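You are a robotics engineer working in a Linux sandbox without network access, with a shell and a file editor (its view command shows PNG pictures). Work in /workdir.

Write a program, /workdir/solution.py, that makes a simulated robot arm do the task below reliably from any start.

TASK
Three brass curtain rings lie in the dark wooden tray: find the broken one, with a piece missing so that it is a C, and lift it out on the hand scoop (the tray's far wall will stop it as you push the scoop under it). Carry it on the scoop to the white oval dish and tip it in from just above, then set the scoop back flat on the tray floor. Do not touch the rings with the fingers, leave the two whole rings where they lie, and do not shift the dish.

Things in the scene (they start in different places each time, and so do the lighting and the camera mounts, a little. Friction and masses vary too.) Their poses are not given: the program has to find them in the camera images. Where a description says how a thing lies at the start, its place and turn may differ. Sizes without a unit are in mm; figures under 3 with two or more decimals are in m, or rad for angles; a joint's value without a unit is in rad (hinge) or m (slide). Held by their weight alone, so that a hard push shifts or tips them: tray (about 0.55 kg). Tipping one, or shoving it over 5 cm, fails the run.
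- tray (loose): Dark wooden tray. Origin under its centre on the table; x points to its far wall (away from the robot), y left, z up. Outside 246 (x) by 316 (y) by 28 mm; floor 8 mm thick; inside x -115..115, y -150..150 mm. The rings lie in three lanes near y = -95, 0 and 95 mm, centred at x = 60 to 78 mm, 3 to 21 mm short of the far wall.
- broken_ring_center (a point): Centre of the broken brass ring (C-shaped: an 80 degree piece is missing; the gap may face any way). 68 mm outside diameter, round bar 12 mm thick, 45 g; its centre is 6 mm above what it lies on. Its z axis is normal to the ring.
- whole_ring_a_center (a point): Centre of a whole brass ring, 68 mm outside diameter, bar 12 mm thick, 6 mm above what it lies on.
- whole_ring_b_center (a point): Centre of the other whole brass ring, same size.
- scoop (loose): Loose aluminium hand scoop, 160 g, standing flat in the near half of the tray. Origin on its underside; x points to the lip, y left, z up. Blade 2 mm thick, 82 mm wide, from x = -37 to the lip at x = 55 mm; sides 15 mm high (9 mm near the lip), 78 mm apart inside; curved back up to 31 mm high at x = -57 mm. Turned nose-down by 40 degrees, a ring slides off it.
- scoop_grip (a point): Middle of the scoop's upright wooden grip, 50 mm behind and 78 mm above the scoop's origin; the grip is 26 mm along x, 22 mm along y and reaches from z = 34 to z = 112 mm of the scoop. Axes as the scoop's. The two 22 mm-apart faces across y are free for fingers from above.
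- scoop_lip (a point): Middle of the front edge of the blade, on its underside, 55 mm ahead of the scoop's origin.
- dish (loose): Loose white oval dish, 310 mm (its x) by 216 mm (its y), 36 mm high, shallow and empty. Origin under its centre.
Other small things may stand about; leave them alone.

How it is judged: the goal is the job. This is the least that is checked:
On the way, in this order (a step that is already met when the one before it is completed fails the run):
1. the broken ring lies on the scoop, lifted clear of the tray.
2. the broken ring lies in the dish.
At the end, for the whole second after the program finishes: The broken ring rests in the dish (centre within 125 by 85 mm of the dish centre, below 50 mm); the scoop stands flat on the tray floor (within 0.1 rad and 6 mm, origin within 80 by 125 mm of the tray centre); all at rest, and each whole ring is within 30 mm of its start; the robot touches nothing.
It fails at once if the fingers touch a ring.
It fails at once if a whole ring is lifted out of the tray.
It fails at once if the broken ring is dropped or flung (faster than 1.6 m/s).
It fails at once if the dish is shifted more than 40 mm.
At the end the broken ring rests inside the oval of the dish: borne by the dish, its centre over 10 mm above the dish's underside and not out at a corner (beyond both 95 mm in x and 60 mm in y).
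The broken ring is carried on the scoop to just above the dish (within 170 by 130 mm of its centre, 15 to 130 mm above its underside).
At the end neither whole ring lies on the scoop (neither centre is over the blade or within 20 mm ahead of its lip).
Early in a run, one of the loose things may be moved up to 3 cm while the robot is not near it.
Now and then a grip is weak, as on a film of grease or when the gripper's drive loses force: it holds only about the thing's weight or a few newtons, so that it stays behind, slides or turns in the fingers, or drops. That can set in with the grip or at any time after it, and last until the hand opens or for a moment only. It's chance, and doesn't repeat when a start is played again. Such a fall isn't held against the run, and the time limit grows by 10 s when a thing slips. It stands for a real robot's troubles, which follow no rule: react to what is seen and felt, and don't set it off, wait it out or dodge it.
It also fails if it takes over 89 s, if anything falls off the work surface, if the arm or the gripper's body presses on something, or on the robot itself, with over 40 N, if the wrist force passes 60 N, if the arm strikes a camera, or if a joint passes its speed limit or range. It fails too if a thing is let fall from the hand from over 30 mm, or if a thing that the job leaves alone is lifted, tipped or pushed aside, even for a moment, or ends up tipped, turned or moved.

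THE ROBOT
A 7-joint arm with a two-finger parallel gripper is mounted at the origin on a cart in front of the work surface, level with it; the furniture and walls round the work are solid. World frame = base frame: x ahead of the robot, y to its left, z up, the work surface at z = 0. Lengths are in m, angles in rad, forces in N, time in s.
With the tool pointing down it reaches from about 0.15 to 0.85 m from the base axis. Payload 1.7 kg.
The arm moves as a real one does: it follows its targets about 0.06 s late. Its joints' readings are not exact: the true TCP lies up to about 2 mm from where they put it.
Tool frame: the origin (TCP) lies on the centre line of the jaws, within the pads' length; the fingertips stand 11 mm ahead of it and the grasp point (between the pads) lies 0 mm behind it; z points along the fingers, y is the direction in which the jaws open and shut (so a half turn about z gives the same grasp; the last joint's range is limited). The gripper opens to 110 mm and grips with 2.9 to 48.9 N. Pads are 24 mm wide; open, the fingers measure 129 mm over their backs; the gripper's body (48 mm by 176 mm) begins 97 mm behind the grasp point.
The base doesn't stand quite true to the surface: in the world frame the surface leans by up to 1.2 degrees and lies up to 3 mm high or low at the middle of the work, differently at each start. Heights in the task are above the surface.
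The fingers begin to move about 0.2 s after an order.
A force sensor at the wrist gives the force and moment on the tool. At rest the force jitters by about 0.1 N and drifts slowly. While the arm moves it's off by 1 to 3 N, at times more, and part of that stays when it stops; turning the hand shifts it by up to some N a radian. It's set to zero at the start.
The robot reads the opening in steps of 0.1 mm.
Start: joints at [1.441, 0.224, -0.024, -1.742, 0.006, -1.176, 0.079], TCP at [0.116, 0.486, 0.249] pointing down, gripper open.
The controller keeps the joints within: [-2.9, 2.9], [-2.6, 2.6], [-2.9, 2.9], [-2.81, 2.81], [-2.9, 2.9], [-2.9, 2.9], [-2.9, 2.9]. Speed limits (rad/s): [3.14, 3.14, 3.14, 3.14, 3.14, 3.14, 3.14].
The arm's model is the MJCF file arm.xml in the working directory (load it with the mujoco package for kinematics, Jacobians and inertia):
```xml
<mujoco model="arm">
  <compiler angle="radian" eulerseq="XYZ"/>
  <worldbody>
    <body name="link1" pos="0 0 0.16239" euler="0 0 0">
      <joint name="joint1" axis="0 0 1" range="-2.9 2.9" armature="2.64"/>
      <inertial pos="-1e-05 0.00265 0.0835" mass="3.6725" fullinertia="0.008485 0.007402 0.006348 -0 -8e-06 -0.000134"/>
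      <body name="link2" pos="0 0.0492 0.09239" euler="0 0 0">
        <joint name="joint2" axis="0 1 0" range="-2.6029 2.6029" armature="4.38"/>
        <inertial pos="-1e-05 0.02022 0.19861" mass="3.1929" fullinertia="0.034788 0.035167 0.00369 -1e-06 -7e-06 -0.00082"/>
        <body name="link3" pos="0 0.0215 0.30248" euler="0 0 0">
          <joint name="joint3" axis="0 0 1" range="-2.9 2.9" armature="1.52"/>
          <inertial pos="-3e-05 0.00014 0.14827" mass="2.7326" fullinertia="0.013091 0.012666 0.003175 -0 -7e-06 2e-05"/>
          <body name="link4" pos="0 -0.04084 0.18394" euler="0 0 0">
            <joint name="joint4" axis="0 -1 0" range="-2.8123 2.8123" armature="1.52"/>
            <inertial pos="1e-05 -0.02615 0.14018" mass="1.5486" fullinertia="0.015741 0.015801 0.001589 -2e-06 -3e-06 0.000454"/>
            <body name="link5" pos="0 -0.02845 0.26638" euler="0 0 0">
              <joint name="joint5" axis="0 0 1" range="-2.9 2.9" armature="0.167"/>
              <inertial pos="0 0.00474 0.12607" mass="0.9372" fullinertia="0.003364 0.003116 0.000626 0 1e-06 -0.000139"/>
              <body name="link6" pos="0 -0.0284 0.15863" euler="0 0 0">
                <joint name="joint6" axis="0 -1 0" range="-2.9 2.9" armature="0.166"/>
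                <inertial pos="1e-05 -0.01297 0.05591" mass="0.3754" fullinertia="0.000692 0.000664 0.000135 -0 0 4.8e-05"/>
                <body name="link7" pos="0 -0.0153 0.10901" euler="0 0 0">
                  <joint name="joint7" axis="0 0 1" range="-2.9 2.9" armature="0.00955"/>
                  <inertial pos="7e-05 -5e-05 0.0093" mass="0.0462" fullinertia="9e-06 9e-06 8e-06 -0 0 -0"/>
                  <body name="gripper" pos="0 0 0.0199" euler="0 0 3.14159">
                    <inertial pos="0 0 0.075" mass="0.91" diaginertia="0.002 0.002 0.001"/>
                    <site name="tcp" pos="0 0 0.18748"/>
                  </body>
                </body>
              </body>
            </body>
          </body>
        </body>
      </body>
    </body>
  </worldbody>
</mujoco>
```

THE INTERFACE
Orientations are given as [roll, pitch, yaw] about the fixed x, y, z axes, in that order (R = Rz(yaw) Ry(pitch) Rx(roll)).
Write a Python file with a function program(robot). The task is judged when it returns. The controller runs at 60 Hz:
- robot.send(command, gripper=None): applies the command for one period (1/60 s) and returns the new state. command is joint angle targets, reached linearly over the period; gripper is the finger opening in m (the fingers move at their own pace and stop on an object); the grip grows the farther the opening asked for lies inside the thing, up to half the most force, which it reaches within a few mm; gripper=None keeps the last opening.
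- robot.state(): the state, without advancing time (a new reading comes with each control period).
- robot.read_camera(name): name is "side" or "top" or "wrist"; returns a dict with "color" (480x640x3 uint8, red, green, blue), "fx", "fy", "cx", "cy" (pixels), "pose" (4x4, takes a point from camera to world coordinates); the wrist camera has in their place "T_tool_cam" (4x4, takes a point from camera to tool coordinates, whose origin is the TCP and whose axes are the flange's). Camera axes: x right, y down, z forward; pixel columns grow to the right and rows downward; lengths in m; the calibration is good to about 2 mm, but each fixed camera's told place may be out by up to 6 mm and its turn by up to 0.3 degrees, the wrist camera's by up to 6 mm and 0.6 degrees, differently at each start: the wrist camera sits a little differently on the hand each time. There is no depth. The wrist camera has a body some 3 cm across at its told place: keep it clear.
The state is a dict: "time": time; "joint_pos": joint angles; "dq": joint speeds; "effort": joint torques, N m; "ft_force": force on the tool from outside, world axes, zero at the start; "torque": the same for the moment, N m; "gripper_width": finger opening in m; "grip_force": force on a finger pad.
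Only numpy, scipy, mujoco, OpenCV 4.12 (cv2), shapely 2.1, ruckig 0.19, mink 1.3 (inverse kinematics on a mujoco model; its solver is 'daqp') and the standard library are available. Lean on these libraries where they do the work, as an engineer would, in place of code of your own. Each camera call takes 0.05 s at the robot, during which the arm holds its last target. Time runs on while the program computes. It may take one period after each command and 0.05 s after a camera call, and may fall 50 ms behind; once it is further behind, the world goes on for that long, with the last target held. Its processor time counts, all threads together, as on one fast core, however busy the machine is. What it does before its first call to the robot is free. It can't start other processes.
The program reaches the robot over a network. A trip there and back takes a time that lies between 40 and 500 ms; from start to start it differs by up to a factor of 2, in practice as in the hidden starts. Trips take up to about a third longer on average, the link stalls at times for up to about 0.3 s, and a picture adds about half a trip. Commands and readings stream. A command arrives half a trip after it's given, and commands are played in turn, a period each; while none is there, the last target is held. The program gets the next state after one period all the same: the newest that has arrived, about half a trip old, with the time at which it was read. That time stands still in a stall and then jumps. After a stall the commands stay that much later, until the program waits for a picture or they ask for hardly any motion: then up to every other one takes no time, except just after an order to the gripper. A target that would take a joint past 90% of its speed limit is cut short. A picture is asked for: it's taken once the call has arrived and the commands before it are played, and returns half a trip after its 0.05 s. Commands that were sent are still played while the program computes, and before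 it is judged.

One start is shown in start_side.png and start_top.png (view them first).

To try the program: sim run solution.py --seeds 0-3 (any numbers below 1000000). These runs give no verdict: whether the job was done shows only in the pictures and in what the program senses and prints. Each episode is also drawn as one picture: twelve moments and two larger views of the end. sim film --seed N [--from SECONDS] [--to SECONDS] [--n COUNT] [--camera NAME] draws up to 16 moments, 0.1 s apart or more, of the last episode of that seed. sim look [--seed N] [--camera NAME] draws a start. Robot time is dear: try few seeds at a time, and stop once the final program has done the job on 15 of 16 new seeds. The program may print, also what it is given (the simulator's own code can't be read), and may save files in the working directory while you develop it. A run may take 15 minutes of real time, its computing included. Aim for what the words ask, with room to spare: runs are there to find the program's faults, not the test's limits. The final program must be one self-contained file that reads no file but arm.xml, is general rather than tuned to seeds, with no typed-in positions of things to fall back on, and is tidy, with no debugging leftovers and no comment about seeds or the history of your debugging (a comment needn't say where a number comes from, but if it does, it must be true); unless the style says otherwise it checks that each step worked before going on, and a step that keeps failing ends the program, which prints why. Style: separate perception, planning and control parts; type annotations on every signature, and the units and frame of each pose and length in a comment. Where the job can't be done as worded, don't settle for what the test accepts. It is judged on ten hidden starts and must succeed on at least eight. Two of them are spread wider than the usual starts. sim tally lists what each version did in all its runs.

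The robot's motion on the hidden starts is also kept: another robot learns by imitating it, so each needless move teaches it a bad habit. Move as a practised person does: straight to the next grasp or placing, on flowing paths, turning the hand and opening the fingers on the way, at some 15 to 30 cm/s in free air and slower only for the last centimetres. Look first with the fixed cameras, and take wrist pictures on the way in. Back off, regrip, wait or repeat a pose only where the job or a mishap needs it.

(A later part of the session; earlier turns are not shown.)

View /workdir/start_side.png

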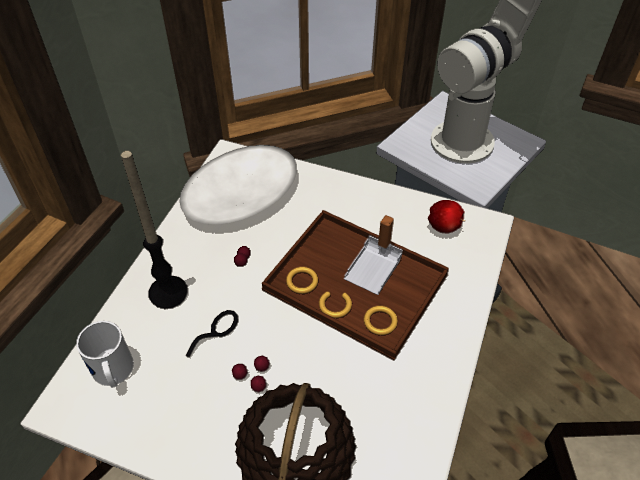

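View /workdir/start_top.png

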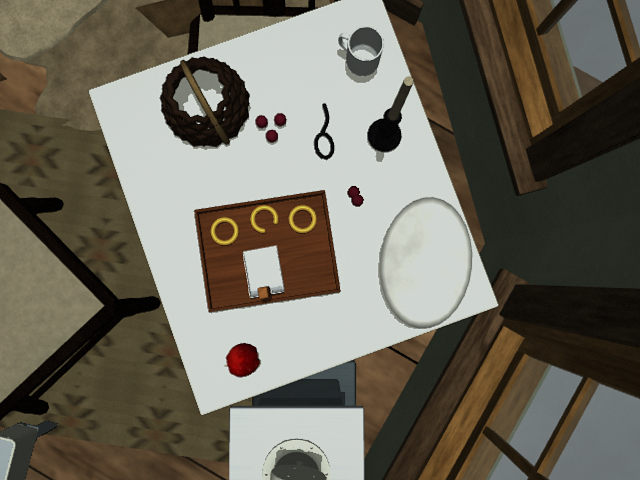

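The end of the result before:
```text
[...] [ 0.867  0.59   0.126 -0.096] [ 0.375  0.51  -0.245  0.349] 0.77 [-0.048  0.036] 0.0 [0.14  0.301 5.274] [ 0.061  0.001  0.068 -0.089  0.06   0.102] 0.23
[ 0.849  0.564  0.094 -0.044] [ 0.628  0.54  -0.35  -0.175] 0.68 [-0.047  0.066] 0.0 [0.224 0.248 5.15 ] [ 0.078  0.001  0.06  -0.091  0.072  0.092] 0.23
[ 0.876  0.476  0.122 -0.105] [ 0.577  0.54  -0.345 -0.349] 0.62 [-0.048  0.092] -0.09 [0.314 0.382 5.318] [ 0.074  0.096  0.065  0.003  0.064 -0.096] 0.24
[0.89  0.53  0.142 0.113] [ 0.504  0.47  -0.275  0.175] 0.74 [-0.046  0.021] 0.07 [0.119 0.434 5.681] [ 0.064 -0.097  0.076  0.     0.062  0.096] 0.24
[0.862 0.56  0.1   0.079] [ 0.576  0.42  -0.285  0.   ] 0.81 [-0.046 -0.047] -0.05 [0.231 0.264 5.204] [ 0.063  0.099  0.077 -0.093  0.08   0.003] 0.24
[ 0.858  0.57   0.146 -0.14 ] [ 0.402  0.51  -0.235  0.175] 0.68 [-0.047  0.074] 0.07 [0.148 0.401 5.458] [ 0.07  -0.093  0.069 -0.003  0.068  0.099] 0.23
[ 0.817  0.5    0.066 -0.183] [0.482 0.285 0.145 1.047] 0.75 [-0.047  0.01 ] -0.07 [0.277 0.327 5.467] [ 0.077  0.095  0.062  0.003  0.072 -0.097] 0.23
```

```bash
cd /workdir; mkdir -p logs; cat > exp1.py <<'E'
import sys; sys.path.insert(0,'.')
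import numpy as np,mujoco,mink,pickle,time,per0
from scipy.spatial.transform import Rotation as R, Slerp
m=mujoco.MjModel.from_xml_path('arm.xml');c=mink.Configuration(m)
ft=mink.FrameTask('tcp','site',1.,.5);pt=mink.PostureTask(m,2e-3)
def T(p,yaw=0,pitch=0):
    M=np.eye(4);M[:3,:3]=R.from_euler('ZY',[yaw,pitch]).as_matrix();M[:3,3]=p;return M
def program(robot):
    L=[];P=[];s=robot.state();c.update(s['joint_pos']);pt.set_target(np.array([0,.22,0,-1.74,0,-1.17,0]))
    cur=[c.get_transform_frame_to_world('tcp','site').as_matrix()];tag=['']
    def send(M,g=None):
        ft.set_target(mink.SE3.from_matrix(M))
        for i in range(2): c.integrate_inplace(mink.solve_ik(c,[ft],1/60,'daqp',damping=1e-5),1/60)
        cur[0]=M;s=robot.send(c.q.copy(),g);L.append((tag[0],M,c.q.copy(),s));return s
    def move(M,dur,g=None,E=np.eye(4),stop=None,lin=False):
        A=cur[0]@E;sl=Slerp([0,1],R.from_matrix([A[:3,:3],M[:3,:3]]));n=int(dur*60)
        for i in range(1,n+1):
            u=i/n;u=u if lin else u**3*(10-15*u+6*u*u);X=np.eye(4);X[:3,:3]=sl(min(u,1)).as_matrix();X[:3,3]=A[:3,3]+u*(M[:3,3]-A[:3,3]);s=send(X@np.linalg.inv(E),g)
            if stop and stop(s): break
    def hold(d,g=None):
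        for i in range(int(d*60)): s=send(cur[0],g)
        return s
    def pic(n):
        p=robot.read_camera(n);P.append((tag[0],n,p,robot.state(),cur[0]));return p
    t,d,sc,r=per0.look(pic('top'));pic('side')
    F=np.diag([1,-1,-1,1.]);G=T((-.05,0,.072),0,-.2)@F
    S=T((sc[1],sc[2],.008),sc[3]);TR=T((t[1],t[2],0),t[3])
    tag[0]='pre';move(S@G@T((0,0,-.085)),3,.06);hold(.2);pic('wrist');pic('top');pic('side')
    tag[0]='down';move(S@G,1);tag[0]='close';hold(1.,0.);pic('wrist')
    E=np.linalg.inv(G)@T((.055,0,0))
    ring=np.linalg.inv(TR)@np.r_[r[-1,1:],0,1]
    tag[0]='lift';move(T((0,0,.012))@cur[0],.6);hold(.3)
    tag[0]='lane';move(TR@T((ring[0]-.05,ring[1],.018),0,.08),1.4,E=E);hold(.4);pic('wrist');s=hold(.3);f0=s['ft_force']
    tag[0]='touch';move(TR@T((ring[0]-.05,ring[1],-.002),0,.08),4,E=E,lin=True,stop=lambda s:s['ft_force'][2]-f0[2]>2)
    tag[0]='rest';hold(.6);pic('wrist')
    z=(cur[0]@E)[2,3];print('z',z)
    tag[0]='push';move(TR@T((.105,ring[1],z),0,.08),3,E=E);hold(.4);pic('wrist')
    tag[0]='up';move(TR@T((.095,ring[1],.07),0,-.1),1.5,E=E);hold(.4);pic('wrist');pic('top');pic('side')
    tag[0]='carry';move(T((d[1]-.04,d[2],.08),0,-.1),2.5,E=E)
    tag[0]='tip';move(T((d[1]-.04,d[2],.035),0,.73),2.5,E=E);hold(.6);pic('wrist');pic('top');pic('side')
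    tag[0]='untip';move(T((d[1]-.04,d[2],.08),0,0),1.5,E=E);hold(.2);pic('wrist')
    pickle.dump((L,P),open(f'logs/e{time.time_ns()}.pkl','wb'))
E
sim run exp1.py --seeds 0-2; ls logs pics
```

```text
seed 0: ran (29.56 s, 0.33 s of it while the program computed)
  peaks (forces smoothed over 0.04 s; joint_speed as a share of its limit): {'wrist_N': 3.47, 'joint_speed': 0.55}
  printed:
    z 0.007000000000000006
seed 1: ran (32.77 s, 0.25 s of it while the program computed)
  peaks (forces smoothed over 0.04 s; joint_speed as a share of its limit): {'wrist_N': 3.25, 'joint_speed': 0.35}
  printed:
    z 0.004333333333333328
seed 2: ran (31.52 s, 0.27 s of it while the program computed)
  peaks (forces smoothed over 0.04 s; joint_speed as a share of its limit): {'wrist_N': 3.5, 'joint_speed': 0.45}
  printed:
    z 0.005166666666666667
seed 0 drawn, picture: /workdir/pics/film_15_0.png
seed 1 drawn, picture: /workdir/pics/film_15_1.png
seed 2 drawn, picture: /workdir/pics/film_15_2.png
3 run
logs:
e1799218831461314849.pkl
e1799218834411375063.pkl
e1799218834934041252.pkl

pics:
film_15_0.png
film_15_1.png
film_15_2.png
look_1.png
look_2.png
look_3.png
look_4.png
look_5.png
m_side.png
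m_top.png
z.png
```

```bash
cd /workdir; python -c "import matplotlib" ; cat > v1.py <<'E'
import pickle,glob,cv2,numpy as np,mujoco
np.set_printoptions(precision=2,suppress=True,linewidth=200)
m=mujoco.MjModel.from_xml_path('arm.xml');d=mujoco.MjData(m)
def fk(q):
    d.qpos[:]=q;mujoco.mj_kinematics(m,d);return d.site_xpos[0].copy()
fs=sorted(glob.glob('logs/e*.pkl'))
for k,f in enumerate(fs):
    L,P=pickle.load(open(f,'rb'))
    ims=[p[2]['color'][:,:,::-1] for p in P if p[1]=='wrist']+[P[-3][2]['color'][:,:,::-1]]
    cv2.imwrite(f'pics/w{k}.png',np.vstack([np.hstack(ims[i*3:i*3+3]) for i in range(3)]))
    if k==0:
      for tag,M,q,s in L[::8]:
        print(f"{s['time']:6.2f} {tag:6s}",M[:3,3]*1000,(fk(s['joint_pos'])-M[:3,3])*1000,s['ft_force'],s['torque']*100,round(s['gripper_width']*1000,1),round(s['grip_force'],1))
E
python v1.py
```

View /workdir/pics/w0.png

View /workdir/pics/film_15_0.png

```text
  0.73 pre    [116.27 486.22 249.11] [0.   0.02 0.02] [-0.1   0.04 -0.08] [-0.07 -0.88  0.1 ] 110.3 0.0
  0.88 pre    [116.63 485.78 249.01] [-0.35  0.49  0.12] [0.04 0.14 0.07] [ 0.44 -1.42 -0.43] 110.3 0.0
  1.01 pre    [118.5  483.45 248.49] [-2.21  2.82  0.64] [ 0.05 -0.03 -0.13] [-0.84  0.2   1.42] 110.3 0.0
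  1.15 pre    [122.86 478.01 247.26] [-6.31  8.06  1.66] [ 0.03  0.31 -0.05] [ 1.56 -0.16 -0.97] 104.8 0.0
  1.28 pre    [130.33 468.71 245.17] [-11.01  13.34   2.6 ] [-0.73  0.29  0.32] [ 1.72  3.61 -0.63] 85.1 0.0
  1.41 pre    [141.21 455.14 242.12] [-16.06  19.75   4.19] [-0.17  1.3  -0.51] [2.95 1.42 0.25] 65.5 0.0
  1.54 pre    [155.56 437.26 238.1 ] [-21.14  26.21   5.81] [-0.45  0.94 -0.08] [-0.31  2.93 -0.26] 60.3 0.0
  1.68 pre    [173.15 415.33 233.17] [-25.24  31.33   7.05] [-0.32  0.36 -0.21] [ 1.25  4.22 -0.36] 60.0 0.0
  1.82 pre    [193.62 389.82 227.43] [-29.73  36.89   8.38] [ 0.19  0.46 -0.69] [0.13 1.01 0.02] 60.0 0.0
  1.95 pre    [216.4  361.42 221.05] [-33.46  41.43   9.44] [ 1.94  0.21 -0.48] [ 0.71  1.98 -0.25] 60.0 0.0
  2.08 pre    [240.82 330.98 214.2 ] [-36.26  44.76  10.25] [ 0.54 -0.31  0.07] [-1.41  3.59  0.44] 60.0 0.0
  2.20 pre    [266.14 299.42 207.1 ] [-41.02  50.54  11.6 ] [-0.29 -0.67  0.26] [-1.3   4.    0.21] 60.0 0.0
  2.35 pre    [291.56 267.74 199.98] [-38.49  47.25  10.91] [ 1.56 -0.77 -0.4 ] [-4.46  2.61 -3.01] 60.0 0.0
  2.48 pre    [316.28 236.92 193.05] [-39.38  48.24  11.15] [ 0.93 -0.68 -0.08] [-3.84  3.15 -1.29] 60.0 0.0
  2.61 pre    [339.54 207.93 186.53] [-37.47  45.82  11.07] [ 1.67 -1.88 -0.19] [-4.81  2.09 -2.99] 60.0 0.0
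  2.75 pre    [360.64 181.63 180.61] [-32.9   40.13  10.01] [ 2.48 -0.76 -0.87] [-6.46  4.63 -2.3 ] 60.0 0.0
  2.88 pre    [379.   158.75 175.47] [-28.64  34.89   8.98] [ 2.3  -3.16  0.52] [-5.48  4.07 -3.32] 60.0 0.0
  3.02 pre    [394.18 139.83 171.21] [-25.05  28.31   6.79] [ 1.31 -4.39  1.3 ] [-7.28  6.12 -3.09] 60.0 0.0
  3.15 pre    [405.94 125.17 167.92] [-20.06  21.87   5.25] [ 2.41 -2.67 -0.19] [-6.65  6.46 -4.65] 60.0 0.0
  3.28 pre    [414.24 114.82 165.59] [-14.62  15.78   3.83] [ 2.3  -3.15  0.27] [-7.54  5.46 -3.87] 60.0 0.0
  3.41 pre    [419.33 108.48 164.16] [-9.69 10.91  2.61] [ 1.22 -3.29  0.55] [-5.6   5.51 -3.51] 60.0 0.0
  3.54 pre    [421.75 105.46 163.48] [-5.04  5.71  1.3 ] [ 2.24 -3.15 -0.51] [-3.95  7.24 -4.98] 60.0 0.0
  3.67 pre    [422.37 104.69 163.31] [-1.77  1.92  0.41] [ 1.62 -3.13  0.19] [-5.98  7.25 -4.93] 60.0 0.0
  3.82 pre    [422.39 104.67 163.31] [-0.25  0.24  0.04] [ 2.22 -3.04  0.31] [-4.12  7.   -4.13] 60.0 0.0
  4.74 down   [422.39 104.67 163.3 ] [ 0.09 -0.09  0.05] [ 1.65 -3.09  0.39] [-5.72  7.89 -4.73] 60.0 0.0
  4.88 down   [422.81 104.53 161.09] [-0.37  0.05  2.24] [ 1.75 -3.13  0.35] [-6.22  7.79 -6.34] 60.0 0.0
  5.00 down   [424.66 103.93 151.5 ] [-1.86  0.63 11.66] [ 1.6  -3.14  0.61] [-6.55  8.81 -5.34] 60.0 0.0
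  5.14 down   [427.95 102.86 134.43] [-2.68  1.16 23.78] [ 0.98 -3.64 -0.08] [-6.67  6.77 -4.46] 60.0 0.0
  5.28 down   [431.91 101.57 113.89] [-5.1   1.73 30.04] [ 1.6  -3.78  0.61] [-4.98  9.53 -3.97] 60.0 0.0
  5.41 down   [435.46 100.42  95.48] [-5.06  1.59 29.02] [ 1.42 -2.41 -0.13] [-4.19  5.37 -4.91] 60.0 0.0
  5.54 down   [437.71  99.69  83.83] [-3.8   0.65 19.85] [ 1.95 -3.08  0.71] [-6.52  7.16 -4.36] 60.0 0.0
  5.67 down   [438.43  99.46  80.1 ] [-1.91 -0.29  8.38] [ 2.71 -3.15  0.7 ] [-4.64  5.21 -7.11] 60.0 0.0
  5.80 close  [438.45  99.45  80.  ] [-0.43 -0.64  0.52] [ 2.08 -2.98  0.05] [-4.02  7.36 -3.58] 60.0 0.0
  5.94 close  [438.45  99.45  80.  ] [ 0.09 -0.44 -0.3 ] [ 2.04 -2.93  0.38] [-4.58  6.3  -3.96] 60.0 0.0
  6.08 close  [438.45  99.45  80.  ] [ 0.1  -0.37 -0.21] [ 1.91 -2.96  0.53] [-5.24  7.97 -3.43] 59.4 0.0
  6.21 close  [438.45  99.45  80.  ] [ 0.15 -0.33 -0.04] [ 1.91 -2.98  0.28] [-4.77  8.49 -5.71] 42.6 0.0
  6.34 close  [438.45  99.45  80.  ] [ 0.08 -0.3  -0.02] [ 1.56 -3.15  0.45] [-0.44 11.85 13.71] 22.1 24.4
  6.47 close  [438.45  99.45  80.  ] [ 0.09 -0.13  0.01] [ 2.09 -2.94  0.6 ] [-7.6   2.46 -6.91] 22.1 24.0
  6.61 close  [438.45  99.45  80.  ] [ 0.09 -0.07  0.02] [ 2.24 -3.14  0.18] [-10.57   4.41  -6.78] 22.1 24.0
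  7.02 lift   [438.45  99.45  80.  ] [ 0.07 -0.01  0.02] [ 2.07 -3.24  0.29] [-10.65   2.56  -7.98] 22.1 24.0
  7.15 lift   [438.45  99.45  81.24] [ 0.07 -0.03 -1.22] [ 2.01 -3.32  0.11] [-10.47   3.74  -7.67] 22.1 24.0
  7.28 lift   [438.45  99.45  85.38] [ 0.04  0.17 -5.26] [ 2.19 -3.07 -1.32] [-4.42 12.93 -5.08] 22.1 24.0
  7.42 lift   [438.45  99.45  89.95] [-1.62  0.59 -8.03] [ 1.37 -3.04 -1.79] [-1.79 21.32 -4.8 ] 22.1 24.0
  7.55 lift   [438.45  99.45  91.94] [-0.83  0.23 -4.66] [ 2.4  -2.76 -1.29] [-1.26 17.11 -3.37] 22.1 24.0
  7.67 lift   [438.45  99.45  92.  ] [-0.09  0.35 -0.63] [ 1.86 -2.84 -1.24] [-0.88 17.48 -4.67] 22.1 24.0
  7.81 lift   [438.45  99.45  92.  ] [-0.07  0.26  0.19] [ 2.19 -2.9  -1.72] [ 0.26 18.05 -5.18] 22.1 24.0
  7.95 lane   [438.47  99.5   92.  ] [-0.07  0.19  0.2 ] [ 2.29 -2.72 -1.57] [ 1.13 17.77 -5.82] 22.1 24.0
  8.08 lane   [439.21 101.67  92.12] [-0.81 -1.97  0.08] [ 2.37 -2.8  -1.62] [-0.9  18.33 -3.74] 22.1 24.0
  8.22 lane   [441.77 109.16  92.51] [-3.16 -9.29 -0.12] [ 1.82 -2.87 -1.33] [-1.46 18.44 -5.19] 22.1 24.0
  8.35 lane   [446.47 122.81  93.22] [ -6.12 -19.96  -0.42] [ 1.29 -4.5  -0.69] [-9.24 19.05 -6.56] 22.1 24.0
  8.48 lane   [452.95 141.49  94.19] [ -8.97 -27.19  -1.06] [ 1.66 -3.83 -0.79] [-5.83 17.49 -6.42] 22.1 24.0
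  8.62 lane   [460.41 162.81  95.28] [-10.71 -31.36  -1.44] [ 1.87 -4.63 -1.88] [-6.98 17.36 -3.92] 22.1 24.0
  8.74 lane   [467.8  183.74  96.33] [-11.42 -32.79  -1.6 ] [ 2.66 -3.11 -1.06] [-3.37 16.56 -4.25] 22.1 24.0
  8.88 lane   [474.08 201.37  97.21] [-10.04 -28.59  -1.45] [ 1.66 -3.03 -2.41] [-2.76 13.28 -3.22] 22.1 24.0
  9.01 lane   [478.43 213.54  97.81] [ -7.41 -20.12  -1.08] [ 2.07 -2.85 -0.72] [-2.33 12.49 -2.72] 22.1 24.0
  9.14 lane   [480.59 219.53  98.1 ] [ -4.29 -10.43  -0.72] [ 2.52 -2.4  -0.96] [ 0.66  9.13 -1.88] 22.1 24.0
  9.28 lane   [481.04 220.79  98.16] [-1.23 -2.57 -0.28] [ 2.24 -2.63 -1.16] [-2.84  8.31 -2.11] 22.1 24.0
  9.41 lane   [481.04 220.8   98.16] [-0.13 -0.02 -0.08] [ 2.05 -2.53 -1.35] [-4.17  9.49 -4.18] 22.1 24.0
  9.55 lane   [481.04 220.8   98.16] [-0.1  -0.12 -0.07] [ 2.1  -2.87 -1.65] [-6.88 11.01 -3.64] 22.1 24.0
  9.68 lane   [481.04 220.8   98.16] [-0.05 -0.16 -0.06] [ 2.14 -2.95 -1.7 ] [-5.24  9.64 -3.43] 22.1 24.0
 10.07 lane   [481.04 220.8   98.16] [-0.05 -0.19 -0.05] [ 1.85 -3.03 -1.4 ] [-5.51 10.68 -3.9 ] 22.1 24.0
 10.20 lane   [481.04 220.8   98.16] [-0.06 -0.17 -0.06] [ 2.04 -3.08 -1.56] [-6.71  9.71 -5.1 ] 22.1 24.0
 10.33 touch  [481.04 220.8   97.74] [-0.08 -0.13  0.35] [ 2.12 -2.9  -1.75] [-5.01 10.44 -5.24] 22.1 24.0
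 10.47 touch  [481.04 220.8   97.08] [-0.1  -0.11  1.01] [ 2.07 -3.15 -1.45] [-6.12  9.83 -4.03] 22.1 24.0
 10.61 touch  [481.04 220.8   96.41] [0.07 0.15 1.46] [ 2.03 -3.17 -1.56] [-5.86 10.11 -3.77] 22.1 24.0
 10.74 touch  [481.04 220.8   95.74] [0.43 0.37 1.53] [ 2.15 -3.16 -1.24] [-5.41  9.14 -3.55] 22.1 24.0
 10.88 touch  [481.04 220.8   95.08] [0.35 0.28 1.33] [ 1.94 -2.9  -1.21] [-4.89 11.22 -3.63] 22.1 24.0
 11.01 touch  [481.04 220.8   94.41] [0.13 0.1  1.11] [ 2.08 -2.8  -1.5 ] [-5.46 10.32 -4.44] 22.1 24.0
 11.14 touch  [481.04 220.8   93.74] [0.08 0.04 1.06] [ 1.56 -3.   -1.33] [-6.57 10.95 -3.38] 22.1 24.0
 11.27 touch  [481.04 220.8   93.08] [0.03 0.04 1.07] [ 1.75 -2.82 -1.52] [-6.42 10.33 -4.32] 22.1 24.0
 11.39 touch  [481.04 220.8   92.41] [ 0.01 -0.01  1.08] [ 1.72 -2.92 -1.46] [-6.68  9.99 -3.84] 22.1 24.0
 11.53 touch  [481.04 220.8   91.74] [0.01 0.03 1.1 ] [ 1.77 -2.9  -1.7 ] [-3.87 11.86 -2.71] 22.1 24.0
 11.68 touch  [481.04 220.8   91.08] [0.01 0.01 1.01] [ 1.74 -3.12 -1.4 ] [-4.49 11.09 -3.59] 22.1 24.0
 11.81 touch  [481.04 220.8   90.41] [0.01 0.01 0.99] [ 1.96 -2.79 -1.47] [-5.31  7.81 -3.4 ] 22.1 24.0
 11.94 touch  [481.04 220.8   89.74] [-0.01  0.01  1.  ] [ 2.32 -2.55 -1.52] [-6.46  8.96 -3.72] 22.1 24.0
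 12.07 touch  [481.04 220.8   89.08] [ 0.01 -0.01  1.  ] [ 2.21 -2.61 -1.62] [-5.58  8.49 -5.63] 22.1 24.0
 12.21 touch  [481.04 220.8   88.41] [ 0.01 -0.    1.02] [ 1.88 -2.91 -1.08] [-4.98  6.42 -4.02] 22.1 24.0
 12.33 touch  [481.04 220.8   87.74] [0.16 0.01 1.17] [ 1.98 -2.52 -0.21] [-6.2   2.4  -4.52] 22.1 24.0
 12.47 rest   [481.04 220.8   87.16] [0.26 0.03 1.16] [ 1.37 -2.62  0.89] [-9.28 -4.36 -6.46] 22.1 24.0
 12.61 rest   [481.04 220.8   87.16] [0.38 0.05 0.61] [ 2.32 -3.22  1.29] [-28.08 -27.79 -15.68] 22.0 24.1
 12.74 rest   [481.04 220.8   87.16] [0.59 0.04 0.49] [ 1.34 -3.06  3.45] [-11.3  -26.71  -7.03] 21.9 24.4
 12.88 rest   [481.04 220.8   87.16] [0.57 0.03 0.47] [ 1.18 -2.86  3.4 ] [-13.88 -28.3   -8.91] 21.9 24.4
 13.00 rest   [481.04 220.8   87.16] [0.42 0.03 0.3 ] [ 1.92 -3.37  3.26] [-17.81 -41.18 -10.47] 21.9 24.4
 13.41 push   [481.06 220.79  87.16] [0.26 0.04 0.09] [ 1.86 -3.57  3.41] [-19.32 -43.86 -12.97] 21.9 24.4
 13.54 push   [481.32 220.74  87.16] [0.02 0.07 0.1 ] [ 1.76 -3.53  3.55] [-21.26 -44.85 -14.11] 21.9 24.4
 13.67 push   [482.13 220.58  87.16] [-0.82  0.22  0.08] [ 1.93 -3.2   3.31] [-18.12 -39.71 -10.62] 21.9 24.5
 13.80 push   [483.7  220.28  87.16] [-2.7   0.43 -0.37] [ 1.21 -2.74  3.63] [  3.22 -29.35  -2.18] 21.9 24.5
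 13.94 push   [486.15 219.8   87.16] [-4.49  0.52 -0.64] [ 0.52 -2.52  3.36] [  2.62 -20.88  -1.68] 21.9 24.5
 14.07 push   [489.53 219.15  87.16] [-5.67  0.69 -0.51] [ 1.08 -2.22  2.37] [  0.44 -13.24  -2.28] 21.9 24.4
 14.21 push   [493.82 218.31  87.16] [-6.65  0.96 -0.45] [ 1.4  -2.67  1.54] [-1.77 -7.82 -4.88] 21.9 24.4
 14.34 push   [498.93 217.32  87.16] [-7.77  1.26 -0.4 ] [ 1.25 -2.79  0.63] [-2.6  -3.49 -2.07] 21.9 24.4
 14.47 push   [504.74 216.19  87.16] [-9.14  1.56 -0.36] [ 1.55 -2.86  0.38] [-0.49  3.78 -3.61] 21.9 24.4
 14.60 push   [511.09 214.96  87.16] [-9.96  1.75 -0.32] [ 1.64 -2.51 -0.52] [-2.72  4.5  -3.49] 21.9 24.4
 14.74 push   [517.78 213.66  87.16] [-10.23   1.82  -0.3 ] [ 1.17 -2.9  -0.82] [-2.48 14.42 -3.18] 21.9 24.4
 14.87 push   [524.6  212.33  87.16] [-10.75   1.94  -0.25] [ 1.44 -2.98 -1.92] [-2.68 13.57 -4.59] 21.9 24.4
 15.01 push   [531.34 211.02  87.16] [-10.25   1.87  -0.23] [ 1.32 -2.96 -1.77] [-3.31 14.44 -3.38] 21.9 24.4
 15.14 push   [537.79 209.77  87.16] [-9.82  1.79 -0.17] [ 0.93 -2.56 -1.75] [-8.88 17.74 -4.19] 21.9 24.4
 15.28 push   [543.75 208.61  87.16] [-9.12  1.68 -0.12] [ 1.95 -2.89 -1.94] [-5.2  18.15 -4.59] 21.9 24.4
 15.41 push   [549.05 207.58  87.16] [-8.18  1.51 -0.09] [ 1.75 -3.2  -1.46] [-4.93 18.23 -4.  ] 21.9 24.4
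 15.54 push   [553.55 206.7   87.16] [-7.02  1.33 -0.07] [ 1.57 -3.18 -1.9 ] [-6.37 18.41 -4.37] 21.9 24.4
 15.67 push   [557.17 206.    87.16] [-6.02  1.16 -0.08] [ 2.57 -2.66 -2.34] [-1.18 17.82 -4.26] 21.9 24.4
 15.80 push   [559.85 205.48  87.16] [-4.54  0.91 -0.03] [ 1.91 -2.35 -2.1 ] [-3.23 17.41 -4.32] 21.9 24.4
 15.94 push   [561.63 205.13  87.16] [-2.97  0.58 -0.03] [ 1.79 -2.18 -2.07] [-1.25 17.1  -2.49] 21.9 24.4
 16.07 push   [562.61 204.94  87.16] [-1.75  0.35 -0.04] [ 1.85 -2.59 -1.71] [-1.78 17.3  -3.87] 21.9 24.4
 16.21 push   [562.99 204.87  87.16] [-0.76  0.15  0.  ] [ 1.68 -2.78 -2.08] [-3.81 16.28 -4.71] 21.9 24.4
 16.33 push   [563.03 204.86  87.16] [-0.21  0.03 -0.01] [ 1.55 -2.66 -1.69] [-2.51 18.79 -2.77] 21.9 24.4
 16.40 push   [563.03 204.86  87.16] [-0.06  0.03  0.02] [ 1.37 -2.75 -1.81] [-2.09 17.49 -4.13] 21.9 24.4
 16.60 push   [563.03 204.86  87.16] [-0.04 -0.01 -0.01] [ 1.61 -2.71 -1.65] [-3.2  17.52 -2.56] 21.9 24.4
 17.02 up     [563.03 204.86  87.16] [-0.03 -0.01  0.  ] [ 1.7  -2.48 -1.87] [-3.35 18.96 -3.93] 21.9 24.4
 17.14 up     [562.83 204.9   87.55] [ 0.16 -0.03 -0.37] [ 1.65 -2.45 -1.77] [-1.63 18.08 -2.59] 21.9 24.4
 17.28 up     [561.84 205.09  89.41] [ 1.14 -0.19 -2.25] [ 1.64 -2.42 -1.75] [-3.23 18.15 -3.72] 21.9 24.4
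 17.42 up     [559.82 205.48  93.24] [ 3.02  0.31 -5.88] [ 1.88 -2.68 -2.55] [-0.34 13.34 -3.08] 21.9 24.4
 17.55 up     [556.87 206.06  98.9 ] [ 4.3  -0.61 -8.78] [ 2.08 -2.6  -2.95] [-6.29 16.72 -3.65] 21.9 24.4
 17.68 up     [553.31 206.75 105.79] [  5.24  -1.08 -10.3 ] [ 1.33 -2.37 -2.08] [-4.1  18.12 -2.92] 21.9 24.4
 17.82 up     [549.6  207.47 113.08] [  5.49  -0.97 -10.82] [ 2.07 -2.93 -1.77] [-1.81 21.1  -4.47] 21.9 24.4
 17.94 up     [546.21 208.13 119.87] [  5.3   -0.85 -10.66] [ 2.09 -2.35 -1.19] [-2.34 23.05 -5.36] 21.9 24.4
 18.08 up     [543.51 208.65 125.35] [ 4.07 -0.58 -8.47] [ 2.27 -2.31 -1.71] [ 0.92 28.04 -2.97] 21.9 24.4
 18.21 up     [541.73 209.   129.02] [ 2.93 -0.34 -6.29] [ 1.14 -3.08 -2.07] [-0.32 34.93 -5.67] 21.9 24.4
 18.34 up     [540.87 209.17 130.79] [ 1.49 -0.05 -3.4 ] [ 1.91 -3.21 -1.3 ] [-0.69 33.43 -5.61] 21.9 24.4
 18.48 up     [540.7  209.2  131.16] [ 0.32  0.12 -0.94] [ 1.99 -3.1  -1.52] [-0.04 35.43 -6.08] 21.9 24.4
 18.62 up     [540.7  209.2  131.16] [-0.03  0.08 -0.07] [ 1.89 -2.79 -1.13] [ 0.01 35.42 -4.91] 21.9 24.4
 18.75 up     [540.7  209.2  131.16] [ 0.02  0.04 -0.02] [ 2.1  -2.81 -1.44] [-0.64 35.62 -4.53] 21.9 24.4
 18.88 up     [540.7  209.2  131.16] [ 0.01  0.03 -0.04] [ 2.21 -2.78 -1.27] [ 1.25 34.98 -4.15] 21.9 24.4
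 19.82 carry  [540.47 208.78 131.17] [ 0.24  0.44 -0.03] [ 1.97 -2.91 -1.3 ] [ 1.72 35.08 -3.8 ] 21.9 24.4
 19.94 carry  [538.69 205.4  131.24] [2.01 3.83 0.  ] [ 2.08 -2.66 -1.43] [ 0.82 34.26 -5.27] 21.9 24.4
 20.08 carry  [534.07 196.65 131.44] [ 5.58 11.55 -0.32] [ 2.15 -2.06 -1.77] [ 6.55 34.29 -3.16] 21.9 24.4
 20.22 carry  [525.9  181.16 131.79] [10.88 21.49 -0.55] [ 1.71 -2.4  -1.21] [ 5.13 32.17 -2.3 ] 21.9 24.4
 20.34 carry  [513.92 158.43 132.3 ] [16.95 32.81 -0.87] [ 2.41 -2.59 -1.57] [ 5.27 33.82 -3.15] 21.9 24.4
 20.48 carry  [498.3  128.76 132.97] [21.97 42.11 -1.02] [ 1.78 -2.32 -1.21] [ 5.01 32.34 -2.51] 21.9 24.4
 20.62 carry  [479.52  93.04 133.77] [26.89 51.59 -1.18] [ 3.07 -2.21 -2.03] [ 5.35 33.48 -3.47] 21.9 24.4
 20.74 carry  [458.31  52.65 134.68] [31.87 61.36 -1.4 ] [ 0.9  -2.46 -2.86] [ 3.54 33.92 -3.13] 21.9 24.4
 20.88 carry  [435.61   9.32 135.66] [34.45 66.75 -1.49] [ 2.79 -2.74 -1.54] [ 4.38 34.11 -3.52] 21.9 24.4
 21.02 carry  [412.41 -35.02 136.66] [34.13 66.25 -1.4 ] [ 1.79 -2.11 -1.46] [ 0.89 33.76 -5.6 ] 21.9 24.4
 21.14 carry  [389.79 -78.36 137.63] [34.87 68.4  -1.43] [ 2.19 -1.11 -1.07] [ 0.45 35.2  -4.17] 21.9 24.4
 21.28 carry  [ 368.73 -118.77  138.54] [31.79 62.01 -1.03] [ 2.1  -0.87 -1.03] [-2.63 35.31 -5.01] 21.9 24.4
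 21.41 carry  [ 350.13 -154.51  139.35] [29.6  58.04 -0.87] [ 1.89 -0.83 -1.  ] [-5.39 36.61 -6.03] 21.9 24.4
 21.55 carry  [ 334.7  -184.19  140.01] [22.42 46.96 -1.34] [ 0.21 -1.64 -1.53] [-5.9  42.74 -4.37] 21.9 24.4
 21.68 carry  [ 322.89 -206.93  140.53] [18.16 38.48 -0.71] [ 1.38 -2.35 -1.3 ] [-7.69 39.99 -6.17] 21.9 24.4
 21.81 carry  [ 314.85 -222.44  140.88] [12.27 26.97 -0.44] [ 2.24 -2.29 -1.56] [-8.73 37.5  -7.21] 21.9 24.4
 21.95 carry  [ 310.31 -231.2   141.07] [ 5.98 14.96 -0.28] [ 1.88 -2.14 -1.34] [-8.36 40.12 -6.06] 21.9 24.4
 22.07 carry  [ 308.55 -234.58  141.15] [ 1.71  6.82 -0.15] [ 1.87 -2.88 -0.97] [-8.71 38.3  -5.78] 21.9 24.4
 22.21 tip    [ 308.34 -235.    141.16] [-1.    1.29 -0.02] [ 2.05 -2.38 -1.84] [-7.17 37.36 -5.36] 21.9 24.4
 22.35 tip    [ 308.44 -235.    141.25] [-1.06 -0.21  0.02] [ 1.94 -1.73 -1.56] [-5.98 37.27 -4.3 ] 21.9 24.4
 22.48 tip    [ 308.96 -235.    141.74] [-1.36 -0.23 -0.52] [ 1.81 -2.2  -1.32] [-4.61 38.96 -3.31] 21.9 24.4
 22.62 tip    [ 310.19 -235.    142.82] [-1.77  0.15 -1.41] [ 1.62 -2.13 -1.35] [-4.74 36.94 -3.54] 21.9 24.4
 22.74 tip    [ 312.33 -235.    144.59] [-3.02  0.22 -2.5 ] [ 1.86 -2.24 -1.35] [-4.81 35.03 -3.  ] 21.9 24.4
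 22.88 tip    [ 315.55 -235.    146.96] [-4.66  0.12 -3.46] [ 1.99 -1.36 -1.68] [-3.35 33.01 -3.  ] 21.9 24.4
 23.02 tip    [ 319.98 -235.    149.77] [-6.28  0.21 -4.05] [ 1.16 -1.94 -1.41] [-7.68 27.75 -4.03] 21.9 24.4
 23.15 tip    [ 325.67 -235.    152.75] [-8.1   0.3  -4.35] [ 1.73 -1.75 -1.94] [-6.57 21.67 -4.79] 21.9 24.4
 23.28 tip    [ 332.54 -235.    155.58] [-9.78  0.37 -4.2 ] [ 1.33 -2.57 -2.01] [-5.97 14.41 -2.85] 21.9 24.4
 23.42 tip    [ 340.4  -235.    157.98] [-11.3    0.26  -3.6 ] [ 1.92 -1.67 -1.92] [-3.4   2.55 -2.43] 21.9 24.4
 23.55 tip    [ 348.88 -235.    159.74] [-12.88  -0.58  -2.48] [ 2.34 -2.05 -2.24] [-8.18 -7.62 -1.31] 21.9 24.4
 23.67 tip    [ 357.54 -235.    160.74] [-14.18  -0.52  -1.67] [ 0.27 -1.96 -2.7 ] [ -6.06 -15.04  -1.52] 21.9 24.4
 23.81 tip    [ 365.86 -235.    161.05] [-13.04  -0.39  -0.51] [ 2.77 -2.14 -2.77] [ -7.71 -24.07  -1.85] 21.9 24.4
 23.95 tip    [ 373.36 -235.    160.8 ] [-10.52   0.01   0.05] [ 3.91 -2.26 -3.03] [ -4.26 -42.73   0.14] 21.9 24.4
 24.06 tip    [ 379.62 -235.    160.24] [-13.45   0.36   1.06] [ 0.41 -1.91 -3.16] [ -6.28 -30.95  -0.79] 21.9 24.4
 24.06 tip    [ 384.37 -235.    159.61] [-18.2    0.36   1.7 ] [ 0.41 -1.91 -3.16] [ -6.28 -30.95  -0.79] 21.9 24.4
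 24.35 tip    [ 387.52 -235.    159.09] [-9.92  0.29  0.47] [ 1.97 -2.38 -2.58] [ -9.63 -53.37  -1.61] 21.9 24.4
 24.48 tip    [ 389.19 -235.    158.79] [-13.15   0.34   3.05] [-0.24 -2.32 -2.47] [ -7.14 -35.93   0.71] 21.9 24.4
 24.62 tip    [ 389.74 -235.    158.68] [-6.28 -0.09  1.91] [ 2.3  -1.78 -2.74] [ -6.28 -62.36   0.55] 21.9 24.4
 24.75 tip    [ 389.77 -235.    158.67] [-2.86  0.05  0.55] [ 0.86 -2.3  -3.23] [ -7.14 -61.2    1.92] 21.9 24.4
 24.88 tip    [ 389.77 -235.    158.67] [-1.03 -0.03  0.14] [ 1.3  -2.   -3.01] [ -7.14 -61.44   2.18] 21.9 24.4
 25.02 tip    [ 389.77 -235.    158.67] [-0.23 -0.03  0.07] [ 1.4  -2.15 -2.94] [ -7.06 -63.09   1.68] 21.9 24.4
 25.15 tip    [ 389.77 -235.    158.67] [-0.2  -0.04  0.14] [ 1.42 -2.31 -3.24] [ -7.43 -62.84   2.69] 21.9 24.4
 25.28 tip    [ 389.77 -235.    158.67] [-0.2  -0.04  0.16] [ 1.35 -2.46 -2.96] [ -8.81 -62.25   2.1 ] 21.9 24.4
 26.18 untip  [ 389.39 -235.    158.77] [ 0.41  0.03 -0.13] [ 1.41 -2.18 -2.92] [ -8.26 -62.39   1.18] 21.9 24.4
 26.32 untip  [ 386.58 -235.    159.45] [ 3.22  0.04 -0.8 ] [ 1.2  -2.31 -2.9 ] [ -7.74 -62.03   1.2 ] 21.9 24.4
 26.46 untip  [ 380.   -235.    160.79] [ 9.23 -0.4  -2.65] [ 1.84 -2.51 -2.86] [-10.11 -65.4    2.56] 21.9 24.4
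 26.59 untip  [ 369.82 -235.    162.21] [14.6  -0.2  -3.34] [ 1.52 -2.45 -2.66] [ -7.53 -61.3    1.48] 21.9 24.4
 26.73 untip  [ 357.34 -235.    162.77] [18.48 -0.31 -2.02] [ 1.83 -2.79 -2.72] [ -8.57 -53.34  -0.15] 21.9 24.4
 26.86 untip  [ 344.47 -235.    161.86] [19.67 -0.27  0.34] [ 0.83 -2.11 -2.52] [ -7.59 -41.55  -0.93] 21.9 24.4
 26.92 untip  [ 333.04 -235.    159.56] [25.38 -0.26  2.97] [ 2.12 -1.66 -2.69] [ -9.83 -36.24  -0.48] 21.9 24.4
 26.92 untip  [ 324.29 -235.    156.62] [34.13 -0.26  5.91] [ 2.12 -1.66 -2.69] [ -9.83 -36.24  -0.48] 21.9 24.4
 27.25 untip  [ 318.63 -235.    154.03] [26.48 -0.93  8.29] [ 3.7  -2.31 -2.59] [ -0.95 -23.14  -3.59] 21.9 24.4
 27.39 untip  [ 315.8  -235.    152.47] [19.65  0.43  5.76] [ 1.02 -1.69 -2.44] [-1.13  0.88 -3.7 ] 21.9 24.5
 27.52 untip  [ 315.02 -235.    152.01] [9.94 0.55 4.2 ] [ 2.22 -1.89 -1.17] [-6.69  7.83 -4.82] 21.9 24.4
 27.66 untip  [ 315. -235.  152.] [ 3.8  -0.24  2.04] [ 1.66 -1.9  -1.34] [-6.56 18.09 -3.26] 21.9 24.4
Traceback (most recent call last):
  File "<string>", line 1, in <module>
    import matplotlib
ModuleNotFoundError: No module named 'matplotlib'
```

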